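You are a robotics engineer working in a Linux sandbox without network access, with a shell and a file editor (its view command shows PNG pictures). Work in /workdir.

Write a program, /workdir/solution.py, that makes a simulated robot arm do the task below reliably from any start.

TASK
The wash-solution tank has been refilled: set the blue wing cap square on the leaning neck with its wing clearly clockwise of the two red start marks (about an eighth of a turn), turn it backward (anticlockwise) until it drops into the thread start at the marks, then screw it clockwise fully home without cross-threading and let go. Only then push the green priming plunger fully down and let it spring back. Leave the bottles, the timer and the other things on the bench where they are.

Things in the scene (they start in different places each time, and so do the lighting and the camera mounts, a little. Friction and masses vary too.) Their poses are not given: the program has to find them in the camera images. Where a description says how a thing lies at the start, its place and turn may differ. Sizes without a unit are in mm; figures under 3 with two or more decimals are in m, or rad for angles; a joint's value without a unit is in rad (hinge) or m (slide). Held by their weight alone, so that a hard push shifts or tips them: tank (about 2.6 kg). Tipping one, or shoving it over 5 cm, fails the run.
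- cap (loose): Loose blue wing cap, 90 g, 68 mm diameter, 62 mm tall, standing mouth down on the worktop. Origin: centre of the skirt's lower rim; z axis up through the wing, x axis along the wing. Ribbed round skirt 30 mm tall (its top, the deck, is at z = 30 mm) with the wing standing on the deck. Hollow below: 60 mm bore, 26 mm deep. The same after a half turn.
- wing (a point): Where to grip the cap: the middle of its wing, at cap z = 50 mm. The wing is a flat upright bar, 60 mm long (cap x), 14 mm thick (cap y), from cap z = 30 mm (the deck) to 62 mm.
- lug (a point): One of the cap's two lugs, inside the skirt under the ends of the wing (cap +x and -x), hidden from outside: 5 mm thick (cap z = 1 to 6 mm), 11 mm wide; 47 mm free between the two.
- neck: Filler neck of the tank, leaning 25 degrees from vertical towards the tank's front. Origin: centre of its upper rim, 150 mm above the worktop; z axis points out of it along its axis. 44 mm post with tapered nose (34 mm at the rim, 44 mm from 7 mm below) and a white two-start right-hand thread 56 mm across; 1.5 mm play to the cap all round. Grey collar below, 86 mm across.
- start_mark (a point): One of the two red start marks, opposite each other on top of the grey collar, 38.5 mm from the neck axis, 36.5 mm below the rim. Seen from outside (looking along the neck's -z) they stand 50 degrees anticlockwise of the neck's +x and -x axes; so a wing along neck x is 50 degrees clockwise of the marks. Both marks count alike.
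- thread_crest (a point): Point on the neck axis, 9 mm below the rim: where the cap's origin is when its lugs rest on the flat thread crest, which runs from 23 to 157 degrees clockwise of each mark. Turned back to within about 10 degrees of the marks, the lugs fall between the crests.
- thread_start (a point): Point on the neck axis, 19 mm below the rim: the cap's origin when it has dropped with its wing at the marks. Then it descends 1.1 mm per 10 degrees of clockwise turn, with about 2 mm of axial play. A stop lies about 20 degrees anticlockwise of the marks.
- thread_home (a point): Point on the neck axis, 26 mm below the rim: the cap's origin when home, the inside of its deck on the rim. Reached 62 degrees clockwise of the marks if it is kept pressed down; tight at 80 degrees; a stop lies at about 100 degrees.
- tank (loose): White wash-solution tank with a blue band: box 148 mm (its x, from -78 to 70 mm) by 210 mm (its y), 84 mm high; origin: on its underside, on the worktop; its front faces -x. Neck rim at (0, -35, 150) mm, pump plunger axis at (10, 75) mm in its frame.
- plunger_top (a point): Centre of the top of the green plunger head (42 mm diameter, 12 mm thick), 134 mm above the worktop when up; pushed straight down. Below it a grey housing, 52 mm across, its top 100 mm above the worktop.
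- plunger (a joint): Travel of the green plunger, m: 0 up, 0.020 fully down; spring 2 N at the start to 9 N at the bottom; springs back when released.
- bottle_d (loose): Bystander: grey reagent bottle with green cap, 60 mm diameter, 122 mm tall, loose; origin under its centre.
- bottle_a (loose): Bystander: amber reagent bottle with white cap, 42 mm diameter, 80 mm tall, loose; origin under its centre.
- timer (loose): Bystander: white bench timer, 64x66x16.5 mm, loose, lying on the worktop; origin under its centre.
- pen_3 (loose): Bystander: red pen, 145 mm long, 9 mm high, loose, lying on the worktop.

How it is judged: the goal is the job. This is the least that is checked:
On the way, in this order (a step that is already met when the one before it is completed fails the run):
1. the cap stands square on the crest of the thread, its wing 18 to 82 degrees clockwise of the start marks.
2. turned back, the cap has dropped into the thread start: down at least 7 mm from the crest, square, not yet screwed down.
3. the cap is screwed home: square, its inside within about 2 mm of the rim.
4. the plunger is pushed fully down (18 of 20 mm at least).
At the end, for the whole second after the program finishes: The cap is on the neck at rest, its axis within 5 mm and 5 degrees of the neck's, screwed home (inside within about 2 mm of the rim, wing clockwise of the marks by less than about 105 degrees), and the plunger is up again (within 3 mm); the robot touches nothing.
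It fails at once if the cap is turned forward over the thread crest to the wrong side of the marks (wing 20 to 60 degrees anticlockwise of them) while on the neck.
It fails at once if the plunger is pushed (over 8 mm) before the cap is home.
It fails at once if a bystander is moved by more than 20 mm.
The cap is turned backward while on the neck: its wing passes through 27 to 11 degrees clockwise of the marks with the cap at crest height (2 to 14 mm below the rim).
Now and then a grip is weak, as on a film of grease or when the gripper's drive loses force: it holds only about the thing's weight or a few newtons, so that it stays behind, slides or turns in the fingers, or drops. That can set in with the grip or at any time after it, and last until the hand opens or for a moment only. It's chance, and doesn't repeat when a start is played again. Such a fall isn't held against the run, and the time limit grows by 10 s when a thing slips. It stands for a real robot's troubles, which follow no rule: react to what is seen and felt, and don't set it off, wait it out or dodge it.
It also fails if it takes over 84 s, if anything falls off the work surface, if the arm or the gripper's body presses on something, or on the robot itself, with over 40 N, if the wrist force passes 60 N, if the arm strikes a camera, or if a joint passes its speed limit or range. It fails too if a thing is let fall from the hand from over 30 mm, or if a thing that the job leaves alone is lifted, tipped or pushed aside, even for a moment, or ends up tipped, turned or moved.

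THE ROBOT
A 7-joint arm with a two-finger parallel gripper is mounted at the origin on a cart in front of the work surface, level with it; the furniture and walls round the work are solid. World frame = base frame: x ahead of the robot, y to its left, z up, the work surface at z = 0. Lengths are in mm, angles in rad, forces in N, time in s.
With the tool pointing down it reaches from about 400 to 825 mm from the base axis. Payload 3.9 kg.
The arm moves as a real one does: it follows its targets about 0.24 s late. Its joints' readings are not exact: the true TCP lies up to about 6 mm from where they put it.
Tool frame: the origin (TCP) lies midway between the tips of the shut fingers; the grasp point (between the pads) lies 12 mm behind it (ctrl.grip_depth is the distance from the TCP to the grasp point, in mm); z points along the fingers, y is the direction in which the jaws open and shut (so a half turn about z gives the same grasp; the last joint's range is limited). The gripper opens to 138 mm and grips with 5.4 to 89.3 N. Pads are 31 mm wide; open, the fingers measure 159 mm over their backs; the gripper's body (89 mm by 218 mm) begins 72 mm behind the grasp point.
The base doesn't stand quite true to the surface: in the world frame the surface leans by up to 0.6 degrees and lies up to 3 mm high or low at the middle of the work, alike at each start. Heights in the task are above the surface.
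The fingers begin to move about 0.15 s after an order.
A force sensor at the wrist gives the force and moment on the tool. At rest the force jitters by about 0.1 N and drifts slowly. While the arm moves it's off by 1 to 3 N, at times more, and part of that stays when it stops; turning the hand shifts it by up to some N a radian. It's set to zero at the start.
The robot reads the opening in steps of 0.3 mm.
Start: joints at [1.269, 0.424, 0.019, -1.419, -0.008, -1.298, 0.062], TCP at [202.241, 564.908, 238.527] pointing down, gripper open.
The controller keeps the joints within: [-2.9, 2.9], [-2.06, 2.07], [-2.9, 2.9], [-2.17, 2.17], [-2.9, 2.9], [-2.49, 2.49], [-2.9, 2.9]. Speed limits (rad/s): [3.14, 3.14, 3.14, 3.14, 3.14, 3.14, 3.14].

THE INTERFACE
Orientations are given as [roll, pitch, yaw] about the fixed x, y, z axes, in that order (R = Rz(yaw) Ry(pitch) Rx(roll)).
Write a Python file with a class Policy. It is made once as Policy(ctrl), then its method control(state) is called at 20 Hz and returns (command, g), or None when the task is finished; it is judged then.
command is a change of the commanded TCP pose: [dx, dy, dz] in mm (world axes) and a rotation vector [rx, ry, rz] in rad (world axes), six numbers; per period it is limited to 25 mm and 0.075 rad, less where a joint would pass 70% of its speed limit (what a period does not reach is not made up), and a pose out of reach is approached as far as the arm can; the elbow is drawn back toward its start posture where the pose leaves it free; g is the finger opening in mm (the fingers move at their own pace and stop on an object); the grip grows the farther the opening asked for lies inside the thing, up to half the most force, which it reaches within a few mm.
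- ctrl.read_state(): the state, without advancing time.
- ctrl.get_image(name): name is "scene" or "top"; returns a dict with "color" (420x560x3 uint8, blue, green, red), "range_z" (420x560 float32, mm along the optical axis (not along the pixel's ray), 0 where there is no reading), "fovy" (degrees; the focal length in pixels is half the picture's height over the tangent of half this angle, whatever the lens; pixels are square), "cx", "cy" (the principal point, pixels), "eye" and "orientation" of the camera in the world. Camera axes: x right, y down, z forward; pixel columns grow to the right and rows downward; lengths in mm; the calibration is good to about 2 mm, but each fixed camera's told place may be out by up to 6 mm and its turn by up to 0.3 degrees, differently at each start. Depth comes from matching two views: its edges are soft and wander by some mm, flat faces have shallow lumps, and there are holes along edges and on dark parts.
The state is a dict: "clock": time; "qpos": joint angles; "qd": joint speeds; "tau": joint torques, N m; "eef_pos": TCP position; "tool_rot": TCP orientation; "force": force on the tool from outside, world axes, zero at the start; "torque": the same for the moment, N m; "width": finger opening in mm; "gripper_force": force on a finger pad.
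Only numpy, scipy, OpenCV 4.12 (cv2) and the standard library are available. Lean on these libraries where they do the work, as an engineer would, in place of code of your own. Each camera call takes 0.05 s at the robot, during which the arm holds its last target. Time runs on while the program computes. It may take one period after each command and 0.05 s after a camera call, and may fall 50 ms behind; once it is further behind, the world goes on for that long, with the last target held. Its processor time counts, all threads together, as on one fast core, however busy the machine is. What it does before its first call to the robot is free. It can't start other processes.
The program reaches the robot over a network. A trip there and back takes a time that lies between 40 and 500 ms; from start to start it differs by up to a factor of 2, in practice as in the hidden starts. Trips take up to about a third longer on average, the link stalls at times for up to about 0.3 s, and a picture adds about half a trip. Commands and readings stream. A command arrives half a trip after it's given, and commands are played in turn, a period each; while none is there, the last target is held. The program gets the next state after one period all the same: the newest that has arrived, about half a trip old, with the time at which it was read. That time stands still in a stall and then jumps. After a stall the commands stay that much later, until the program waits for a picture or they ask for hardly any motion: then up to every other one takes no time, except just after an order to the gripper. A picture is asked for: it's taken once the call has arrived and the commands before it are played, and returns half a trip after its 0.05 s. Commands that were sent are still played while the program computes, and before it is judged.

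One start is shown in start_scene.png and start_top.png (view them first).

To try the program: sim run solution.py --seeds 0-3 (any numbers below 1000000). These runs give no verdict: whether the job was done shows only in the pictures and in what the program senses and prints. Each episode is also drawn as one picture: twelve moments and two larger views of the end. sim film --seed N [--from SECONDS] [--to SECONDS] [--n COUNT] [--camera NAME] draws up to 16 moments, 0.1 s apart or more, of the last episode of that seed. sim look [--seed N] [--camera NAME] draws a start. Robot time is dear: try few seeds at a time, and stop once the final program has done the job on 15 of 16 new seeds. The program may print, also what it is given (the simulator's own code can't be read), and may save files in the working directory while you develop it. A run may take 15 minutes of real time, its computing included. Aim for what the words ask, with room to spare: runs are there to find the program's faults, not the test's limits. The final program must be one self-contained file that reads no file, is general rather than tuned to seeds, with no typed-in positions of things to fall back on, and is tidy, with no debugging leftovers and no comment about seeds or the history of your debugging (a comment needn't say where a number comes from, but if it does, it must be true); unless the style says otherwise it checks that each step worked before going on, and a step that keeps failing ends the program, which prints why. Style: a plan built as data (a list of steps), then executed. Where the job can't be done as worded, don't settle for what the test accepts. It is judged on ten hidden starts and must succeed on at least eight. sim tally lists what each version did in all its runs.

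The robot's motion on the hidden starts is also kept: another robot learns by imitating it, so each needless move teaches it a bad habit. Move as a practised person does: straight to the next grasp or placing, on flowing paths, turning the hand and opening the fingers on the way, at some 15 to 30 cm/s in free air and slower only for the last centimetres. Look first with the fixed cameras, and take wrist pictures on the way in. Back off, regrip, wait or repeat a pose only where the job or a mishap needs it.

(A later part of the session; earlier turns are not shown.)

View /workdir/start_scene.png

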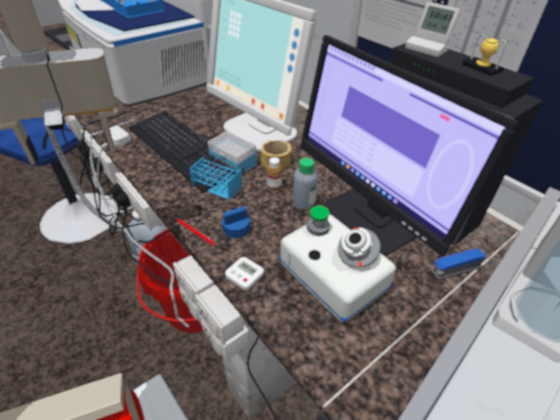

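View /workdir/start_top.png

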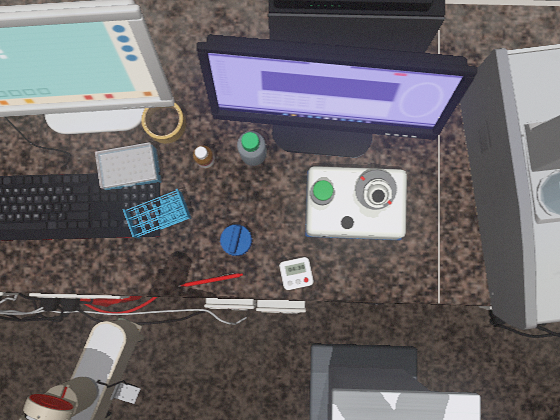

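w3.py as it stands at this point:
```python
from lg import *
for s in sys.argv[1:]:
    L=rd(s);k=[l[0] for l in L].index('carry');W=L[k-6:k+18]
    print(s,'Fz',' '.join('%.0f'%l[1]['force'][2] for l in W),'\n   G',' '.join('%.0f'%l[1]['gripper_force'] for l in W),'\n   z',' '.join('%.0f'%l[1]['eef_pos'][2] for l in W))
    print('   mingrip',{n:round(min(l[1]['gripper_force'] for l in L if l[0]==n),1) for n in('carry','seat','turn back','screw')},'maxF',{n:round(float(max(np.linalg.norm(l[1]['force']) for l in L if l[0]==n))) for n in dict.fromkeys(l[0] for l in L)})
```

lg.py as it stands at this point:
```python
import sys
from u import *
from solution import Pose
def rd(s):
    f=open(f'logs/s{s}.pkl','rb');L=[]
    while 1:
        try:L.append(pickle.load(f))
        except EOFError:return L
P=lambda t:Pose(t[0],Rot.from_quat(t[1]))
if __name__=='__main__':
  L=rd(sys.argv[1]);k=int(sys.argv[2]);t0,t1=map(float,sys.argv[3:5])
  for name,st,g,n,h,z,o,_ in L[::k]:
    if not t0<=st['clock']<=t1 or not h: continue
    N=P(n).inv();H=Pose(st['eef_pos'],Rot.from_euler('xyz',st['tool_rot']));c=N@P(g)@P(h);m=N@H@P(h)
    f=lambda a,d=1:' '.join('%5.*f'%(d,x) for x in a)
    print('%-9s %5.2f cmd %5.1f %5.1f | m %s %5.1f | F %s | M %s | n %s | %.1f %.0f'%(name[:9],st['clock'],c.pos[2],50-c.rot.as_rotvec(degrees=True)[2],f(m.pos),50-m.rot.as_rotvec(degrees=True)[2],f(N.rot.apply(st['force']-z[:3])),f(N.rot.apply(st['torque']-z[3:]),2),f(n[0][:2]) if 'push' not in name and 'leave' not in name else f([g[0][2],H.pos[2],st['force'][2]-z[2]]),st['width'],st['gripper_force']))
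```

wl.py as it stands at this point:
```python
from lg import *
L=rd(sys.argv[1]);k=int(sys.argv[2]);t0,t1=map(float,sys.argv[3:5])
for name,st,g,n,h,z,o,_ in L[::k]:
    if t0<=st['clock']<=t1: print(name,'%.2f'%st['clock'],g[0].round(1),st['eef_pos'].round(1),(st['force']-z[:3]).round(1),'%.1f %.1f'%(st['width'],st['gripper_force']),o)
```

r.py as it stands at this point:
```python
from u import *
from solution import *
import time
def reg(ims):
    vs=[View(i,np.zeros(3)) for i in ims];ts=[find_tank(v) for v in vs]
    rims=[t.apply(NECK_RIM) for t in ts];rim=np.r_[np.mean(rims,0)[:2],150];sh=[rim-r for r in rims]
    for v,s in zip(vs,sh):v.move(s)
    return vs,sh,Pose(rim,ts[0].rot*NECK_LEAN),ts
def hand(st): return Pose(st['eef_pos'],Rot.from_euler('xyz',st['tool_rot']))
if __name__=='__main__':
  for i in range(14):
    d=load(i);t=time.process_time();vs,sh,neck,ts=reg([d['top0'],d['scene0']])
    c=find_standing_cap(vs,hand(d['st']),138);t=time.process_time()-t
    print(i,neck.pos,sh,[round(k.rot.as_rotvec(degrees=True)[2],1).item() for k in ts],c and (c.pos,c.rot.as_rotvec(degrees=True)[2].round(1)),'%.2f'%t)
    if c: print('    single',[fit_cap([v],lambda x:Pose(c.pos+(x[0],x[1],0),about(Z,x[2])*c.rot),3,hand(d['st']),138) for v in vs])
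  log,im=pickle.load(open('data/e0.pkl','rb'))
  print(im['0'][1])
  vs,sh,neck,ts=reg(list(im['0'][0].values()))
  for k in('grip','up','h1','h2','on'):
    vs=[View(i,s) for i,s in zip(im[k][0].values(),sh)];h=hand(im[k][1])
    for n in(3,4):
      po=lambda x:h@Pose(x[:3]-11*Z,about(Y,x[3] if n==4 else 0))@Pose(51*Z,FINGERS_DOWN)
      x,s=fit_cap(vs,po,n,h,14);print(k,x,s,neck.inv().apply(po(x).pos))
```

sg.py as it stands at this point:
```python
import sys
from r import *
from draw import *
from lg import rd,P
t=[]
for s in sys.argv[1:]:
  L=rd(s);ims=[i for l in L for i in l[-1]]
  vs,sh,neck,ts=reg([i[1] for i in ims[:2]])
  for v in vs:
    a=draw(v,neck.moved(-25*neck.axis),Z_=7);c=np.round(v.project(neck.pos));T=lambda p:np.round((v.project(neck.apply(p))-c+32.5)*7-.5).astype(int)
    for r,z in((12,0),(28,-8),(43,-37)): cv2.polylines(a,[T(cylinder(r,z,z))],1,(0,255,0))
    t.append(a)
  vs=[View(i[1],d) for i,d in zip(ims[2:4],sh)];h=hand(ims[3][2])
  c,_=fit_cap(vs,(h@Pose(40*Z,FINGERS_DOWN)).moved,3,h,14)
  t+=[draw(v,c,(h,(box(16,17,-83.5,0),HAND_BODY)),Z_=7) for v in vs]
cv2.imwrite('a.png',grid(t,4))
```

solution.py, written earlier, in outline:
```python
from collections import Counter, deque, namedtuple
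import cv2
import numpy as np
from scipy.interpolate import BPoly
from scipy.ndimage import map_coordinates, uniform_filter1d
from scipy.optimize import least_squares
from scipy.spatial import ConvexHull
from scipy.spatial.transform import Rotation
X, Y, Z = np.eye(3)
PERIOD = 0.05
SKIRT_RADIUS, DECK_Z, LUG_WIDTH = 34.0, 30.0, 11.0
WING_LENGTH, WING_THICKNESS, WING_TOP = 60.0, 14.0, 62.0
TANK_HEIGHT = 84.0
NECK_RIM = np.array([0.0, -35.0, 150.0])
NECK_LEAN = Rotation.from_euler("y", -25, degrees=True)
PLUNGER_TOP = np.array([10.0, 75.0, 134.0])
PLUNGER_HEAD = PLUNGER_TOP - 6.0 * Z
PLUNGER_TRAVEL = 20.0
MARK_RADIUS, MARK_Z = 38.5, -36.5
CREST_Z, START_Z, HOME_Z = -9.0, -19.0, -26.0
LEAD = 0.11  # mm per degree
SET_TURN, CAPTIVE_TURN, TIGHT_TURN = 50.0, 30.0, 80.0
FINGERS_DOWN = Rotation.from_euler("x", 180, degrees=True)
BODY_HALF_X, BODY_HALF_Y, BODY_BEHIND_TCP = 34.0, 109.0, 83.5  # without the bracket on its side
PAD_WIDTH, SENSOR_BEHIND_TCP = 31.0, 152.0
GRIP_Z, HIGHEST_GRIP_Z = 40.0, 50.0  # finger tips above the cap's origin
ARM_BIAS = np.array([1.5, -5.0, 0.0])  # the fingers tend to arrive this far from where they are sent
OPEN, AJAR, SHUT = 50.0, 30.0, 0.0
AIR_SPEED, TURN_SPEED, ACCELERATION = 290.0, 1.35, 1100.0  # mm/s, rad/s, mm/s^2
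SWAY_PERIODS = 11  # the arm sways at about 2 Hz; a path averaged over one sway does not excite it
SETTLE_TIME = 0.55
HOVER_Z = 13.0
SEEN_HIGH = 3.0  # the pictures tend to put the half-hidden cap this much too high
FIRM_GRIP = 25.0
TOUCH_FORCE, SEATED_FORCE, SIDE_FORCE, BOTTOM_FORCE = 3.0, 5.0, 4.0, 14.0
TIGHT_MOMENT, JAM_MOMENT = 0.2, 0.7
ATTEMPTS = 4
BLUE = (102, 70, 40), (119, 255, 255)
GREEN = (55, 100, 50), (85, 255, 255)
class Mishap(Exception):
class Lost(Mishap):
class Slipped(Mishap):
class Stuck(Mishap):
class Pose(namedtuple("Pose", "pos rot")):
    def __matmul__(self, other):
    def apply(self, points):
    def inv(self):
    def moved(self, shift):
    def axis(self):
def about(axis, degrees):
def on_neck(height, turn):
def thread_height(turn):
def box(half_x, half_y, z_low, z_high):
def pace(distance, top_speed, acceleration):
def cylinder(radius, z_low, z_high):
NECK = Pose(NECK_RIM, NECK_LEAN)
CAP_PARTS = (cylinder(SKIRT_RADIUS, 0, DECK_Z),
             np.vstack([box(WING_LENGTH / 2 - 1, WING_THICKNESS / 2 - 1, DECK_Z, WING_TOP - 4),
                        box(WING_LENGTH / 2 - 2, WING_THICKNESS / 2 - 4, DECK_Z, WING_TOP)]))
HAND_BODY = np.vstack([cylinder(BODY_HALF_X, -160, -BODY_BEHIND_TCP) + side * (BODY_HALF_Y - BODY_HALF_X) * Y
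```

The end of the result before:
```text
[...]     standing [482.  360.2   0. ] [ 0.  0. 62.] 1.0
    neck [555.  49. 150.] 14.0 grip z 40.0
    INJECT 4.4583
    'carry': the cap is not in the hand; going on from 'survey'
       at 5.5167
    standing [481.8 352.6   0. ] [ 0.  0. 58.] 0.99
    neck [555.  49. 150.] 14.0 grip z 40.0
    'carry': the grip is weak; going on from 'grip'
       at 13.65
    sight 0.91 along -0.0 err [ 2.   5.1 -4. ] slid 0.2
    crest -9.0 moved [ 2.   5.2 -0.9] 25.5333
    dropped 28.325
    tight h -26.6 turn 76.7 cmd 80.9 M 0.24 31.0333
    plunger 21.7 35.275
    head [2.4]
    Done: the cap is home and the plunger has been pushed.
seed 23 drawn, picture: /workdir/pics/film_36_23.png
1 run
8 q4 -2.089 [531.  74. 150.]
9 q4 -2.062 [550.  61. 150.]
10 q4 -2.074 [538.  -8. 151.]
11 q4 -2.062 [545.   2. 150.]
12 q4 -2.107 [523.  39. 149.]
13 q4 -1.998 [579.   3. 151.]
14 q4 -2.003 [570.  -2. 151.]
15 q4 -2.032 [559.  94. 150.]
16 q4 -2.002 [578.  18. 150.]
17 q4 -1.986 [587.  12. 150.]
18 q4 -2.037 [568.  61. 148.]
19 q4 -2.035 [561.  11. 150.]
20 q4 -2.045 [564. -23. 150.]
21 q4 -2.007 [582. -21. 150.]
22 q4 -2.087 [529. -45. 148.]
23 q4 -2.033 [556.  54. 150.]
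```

```bash
cd /workdir; python3 w3.py 21 22 23 | grep maxF; python3 lg.py 22 8 30.5 40.5; python3 wl.py 23 3 13 15.5;  python3 wl.py 22 4 6 9; cat > w4.py <<'E'
from lg import *
from r import reg,hand
from solution import *
for s in (20,21,22,13):
    L=rd(s);ims=[i for l in L for i in l[-1]];vs,sh,neck,ts=reg([i[1] for i in ims[:2]])
    C=vs[0].cloud.reshape(-1,3);C=C[(C[:,2]>170)&(C[:,0]>350)&(C[:,1]<450)][::2];best={}
    for l in L[::3]:
        q=hand(l[1]).moved(np.array([0,-3,0])).inv().apply(C)
        d=np.hypot(np.clip(np.hypot(q[:,0],np.clip(abs(q[:,1])-75,0,None))-34,0,None),np.clip(abs(q[:,2]+122)-39,0,None));d=np.sort(d)[3]
        best[l[0]]=min(best.get(l[0],999),round(d))
    print(s,best)
E
python3 w4.py; python3 sg.py 22 18
```

View /workdir/pics/film_35_22.png

View /workdir/a.png

```text
   mingrip {'carry': 44.6, 'seat': 0.7, 'turn back': 0.4, 'screw': 0.0} maxF {'reach': 3, 'grip': 3, 'carry': 13, 'line up': 2, 'seat': 6, 'turn back': 17, 'screw': 5, 'let go': 5, 'push plunger': 13, 'release plunger': 30}
   mingrip {'carry': 42.3, 'seat': 44.3, 'turn back': 44.3, 'screw': 0.0} maxF {'reach': 2, 'grip': 1, 'carry': 8, 'line up': 1, 'seat': 10, 'turn back': 20, 'screw': 12, 'let go': 6, 'push plunger': 13, 'release plunger': 34}
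   mingrip {'carry': 0.0, 'seat': 44.6, 'turn back': 44.6, 'screw': 44.6} maxF {'reach': 4, 'grip': 1, 'carry': 8, 'line up': 1, 'seat': 10, 'turn back': 18, 'screw': 7, 'let go': 7, 'push plunger': 13, 'release plunger': 31}
carry     30.52 cmd  13.5  50.0 | m  -0.1  10.0  14.3  49.4 | F   0.1  -0.3  -0.1 | M -0.02  0.63  0.00 | n 529.3 -45.1 | 13.8 45
line up   31.58 cmd   3.2  50.0 | m  -0.9   4.5  10.1  50.0 | F   0.1   0.1   0.1 | M  0.00 -0.01  0.01 | n 527.8 -44.9 | 13.8 45
line up   31.98 cmd  -5.8  50.0 | m  -0.9   3.4   5.2  50.0 | F   0.1  -0.4  -0.6 | M  0.01 -0.00 -0.01 | n 527.8 -44.9 | 13.8 45
seat      32.38 cmd  -7.5  50.0 | m   0.0   0.2  -4.3  50.0 | F   0.3  -0.6  -0.5 | M -0.01 -0.00 -0.01 | n 527.8 -44.9 | 13.8 45
seat      32.77 cmd  -9.0  50.0 | m   0.8   0.7  -6.8  49.9 | F   0.0  -0.1   0.6 | M -0.00 -0.01 -0.01 | n 527.8 -44.9 | 13.8 45
seat      33.17 cmd -11.0  50.0 | m   0.0   0.8  -8.8  49.9 | F   0.0  -0.2  -0.1 | M -0.01 -0.01 -0.01 | n 527.8 -44.9 | 13.8 45
seat      33.58 cmd -12.8  50.0 | m   0.4   0.7 -10.3  49.9 | F  -0.4   0.0   1.4 | M  0.02  0.04  0.00 | n 527.8 -44.9 | 13.8 45
turn back 33.98 cmd  -9.6  46.6 | m   0.5   0.4  -9.1  50.0 | F  -2.1   1.5  14.8 | M  0.29  0.22  0.02 | n 528.6 -44.7 | 13.8 45
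turn back 34.39 cmd  -9.6  32.7 | m   0.5  -0.3  -9.3  48.3 | F  -2.7   1.2  17.2 | M  0.39  0.29 -0.02 | n 528.6 -44.7 | 13.8 45
turn back 34.79 cmd  -9.6  18.7 | m   2.3  -2.4  -9.6  37.1 | F   0.3   1.1  18.3 | M  0.39 -0.43 -0.17 | n 528.6 -44.7 | 13.8 45
turn back 35.17 cmd -10.6   5.8 | m   3.1  -2.3  -9.6  23.7 | F   1.3   1.0  18.1 | M  0.43 -0.60 -0.16 | n 528.6 -44.7 | 13.8 45
turn back 35.58 cmd -11.5   0.1 | m   3.8  -1.7 -10.4   9.9 | F   2.9   1.2  11.2 | M  0.56 -0.88 -0.03 | n 528.6 -44.7 | 13.8 45
turn back 35.99 cmd -18.5   0.0 | m   0.4   0.3 -13.4   1.5 | F   2.7  -0.5  -0.2 | M -0.08 -0.66 -0.02 | n 528.6 -44.7 | 13.8 45
turn back 36.39 cmd -19.8   0.0 | m   0.6   0.5 -15.0  -0.1 | F   1.2  -0.7   0.2 | M -0.13 -0.35 -0.01 | n 528.6 -44.7 | 13.8 45
screw     36.78 cmd -20.0   6.4 | m   0.5   0.2 -18.9  -0.0 | F   1.0  -0.3   7.1 | M  0.12 -0.36 -0.01 | n 528.6 -44.7 | 13.8 45
screw     37.19 cmd -21.8  24.4 | m   0.4   0.4 -19.4   3.9 | F   2.0  -0.5   9.8 | M  0.13 -0.68  0.00 | n 528.6 -44.7 | 13.8 45
screw     37.59 cmd -23.5  42.4 | m   0.4   0.5 -21.4  19.5 | F   3.3   0.0  12.2 | M  0.17 -1.19  0.01 | n 528.6 -44.7 | 13.8 45
screw     37.98 cmd -25.3  60.4 | m   0.2   0.3 -23.6  37.1 | F   3.9   0.2   9.4 | M  0.09 -1.12  0.01 | n 528.6 -44.7 | 13.8 45
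screw     38.39 cmd -25.5  74.3 | m   0.4   0.7 -25.8  55.4 | F   3.4  -0.4   6.8 | M -0.09 -1.09  0.02 | n 528.6 -44.7 | 13.8 45
screw     38.77 cmd -25.3  78.5 | m   0.5   1.0 -26.4  70.3 | F   3.4  -0.1   7.9 | M  0.05 -1.03  0.06 | n 528.6 -44.7 | 13.8 45
screw     39.20 cmd -25.2  80.9 | m   0.5   1.0 -26.4  76.8 | F   4.8  -0.5   6.1 | M  0.06 -1.07  0.12 | n 528.6 -44.7 | 13.8 45
let go    39.58 cmd -25.1  82.4 | m   0.6   1.3 -26.4  79.2 | F   4.3  -0.4   5.8 | M  0.09 -1.06  0.27 | n 528.7 -44.7 | 13.8 45
push plun 39.99 cmd -24.4  82.4 | m  -4.4   3.0 -27.0  81.9 | F   2.8  -0.2   0.8 | M -0.07 -0.42  0.00 | n 162.4 158.3   2.0 | 28.3 0
push plun 40.27 cmd   7.6  82.2 | m  -1.8   1.5 -25.8  82.2 | F   0.6   0.2   0.7 | M -0.01 -0.11  0.01 | n 193.6 160.4   0.9 | 30.1 0
grip 13.09 [480.3 357.6  40. ] [481.3 356.1  40.9] [-0.2  0.1 -0.4] 46.9 0.0 0.0
carry 13.25 [480.3 357.6  40.2] [481.2 356.2  40.7] [-0.4 -0.2  0.4] 13.8 44.6 0.0
carry 13.38 [480.3 357.4  44.4] [481.3 356.3  40.7] [-0.1 -0.1  1.1] 13.8 44.6 0.0
carry 13.53 [480.4 356.7  51.1] [481.3 356.4  40.7] [ 0.1 -0.5  1.1] 14.0 15.6 0.0
carry 13.68 [480.4 356.7  52.2] [481.3 356.7  40.7] [-0.1 -0.3  1.2] 14.0 15.3 0.0
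carry 13.84 [480.4 357.   53.3] [481.1 356.3  40.3] [-0.1  0.1  0.9] 14.0 15.3 0.0
carry 13.98 [480.4 357.3  54.4] [479.9 354.5  40.2] [ 0.4 -0.1  0.3] 14.0 15.3 0.0
carry 14.12 [480.3 357.6  55.5] [478.6 352.3  43.3] [-0.   0.4 -0.8] 14.0 15.3 0.0
carry 14.28 [480.3 357.6  56. ] [478.2 352.   47.9] [-0.2 -0.4 -1.2] 14.0 15.3 0.0
carry 14.43 [480.3 357.6  56. ] [480.4 354.1  52.1] [ 0.3 -0.1 -0.7] 14.0 15.3 0.0
carry 14.59 [480.3 357.6  56. ] [481.  354.9  54.4] [ 0.1  0.2 -0.6] 14.0 15.3 0.0
carry 14.75 [480.3 357.6  56. ] [481.3 355.4  55.8] [-0.1  0.  -1. ] 14.0 15.3 0.0
carry 14.88 [480.3 357.6  55.7] [481.4 355.6  56.2] [-0.1 -0.1  0.1] 14.0 15.3 0.0
carry 15.04 [480.3 357.6  54.8] [481.5 355.6  56.4] [ 0.  -0.1 -0.1] 14.0 15.3 0.0
carry 15.20 [480.3 357.6  53.9] [481.5 355.7  56.5] [ 0.1 -0.1 -0.1] 14.0 15.3 0.0
carry 15.35 [480.3 357.6  53. ] [481.5 355.7  56.4] [ 0.2 -0.  -0.1] 14.0 15.3 0.0
carry 15.48 [480.3 357.6  52.1] [481.6 355.7  56.4] [0.1 0.1 0.1] 14.0 15.3 0.0
carry 6.04 [477.6  85.2 231.2] [471.9 272.9 179.1] [-0.8  1.5 -0. ] 13.8 44.3 0.0
carry 6.22 [480.3  31.8 233.7] [472.3 229.8 200.5] [-0.3  0.3 -0.5] 13.8 44.3 0.0
carry 6.45 [485.1 -11.3 228.1] [474.1 166.1 220.6] [-1.3  0.6 -0.4] 13.8 44.3 0.0
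carry 6.64 [491.6 -35.9 216. ] [476.1 112.2 231. ] [-0.3 -0.3 -0.3] 13.8 44.3 0.0
carry 6.84 [497.2 -44.6 204.5] [478.3  57.9 235.5] [-1.1 -1.4 -1.1] 13.8 44.3 0.0
carry 7.05 [499.9 -45.3 198.8] [481.9   8.9 233.1] [-0.  -0.5 -2.3] 13.8 44.3 0.0
carry 7.24 [500.2 -45.3 198. ] [485.9 -30.9 225.8] [-0.8 -3.6 -0.7] 13.8 44.3 0.0
carry 7.42 [500.2 -45.3 198. ] [491.2 -41.3 215.6] [ 0.2 -0.5 -1.6] 13.8 44.3 0.0
carry 7.62 [500.2 -45.3 198. ] [498.7 -42.  206.6] [-0.2  0.4 -1. ] 13.8 44.3 0.0
line up 8.51 [501.9 -47.3 198.2] [501.4 -47.4 198.5] [ 0.  -0.1 -0.1] 13.8 44.3 0.0
line up 8.69 [505.6 -47.  194. ] [501.4 -47.4 198.5] [ 0.  -0.2 -0.1] 13.8 44.3 0.0
line up 8.88 [510.4 -46.6 187.8] [501.5 -47.5 198.2] [-0.  -0.4  0.5] 13.8 44.3 0.0
20 {'reach': 222, 'grip': 225, 'carry': 35, 'line up': 32, 'seat': 33, 'turn back': 31, 'screw': 29}
21 {'reach': 79, 'grip': 82, 'carry': 32, 'line up': 29, 'seat': 19, 'turn back': 18, 'screw': 18, 'let go': 33, 'push plunger': 33, 'release plunger': 50}
22 {'reach': 148, 'grip': 151, 'carry': 18, 'line up': 6, 'seat': 0, 'turn back': 0, 'screw': 0, 'let go': 11, 'push plunger': 14, 'release plunger': 126}
13 {'reach': 218, 'grip': 219, 'carry': 44, 'line up': 42, 'seat': 39, 'turn back': 39, 'screw': 38, 'let go': 50, 'push plunger': 47, 'release plunger': 85}
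```

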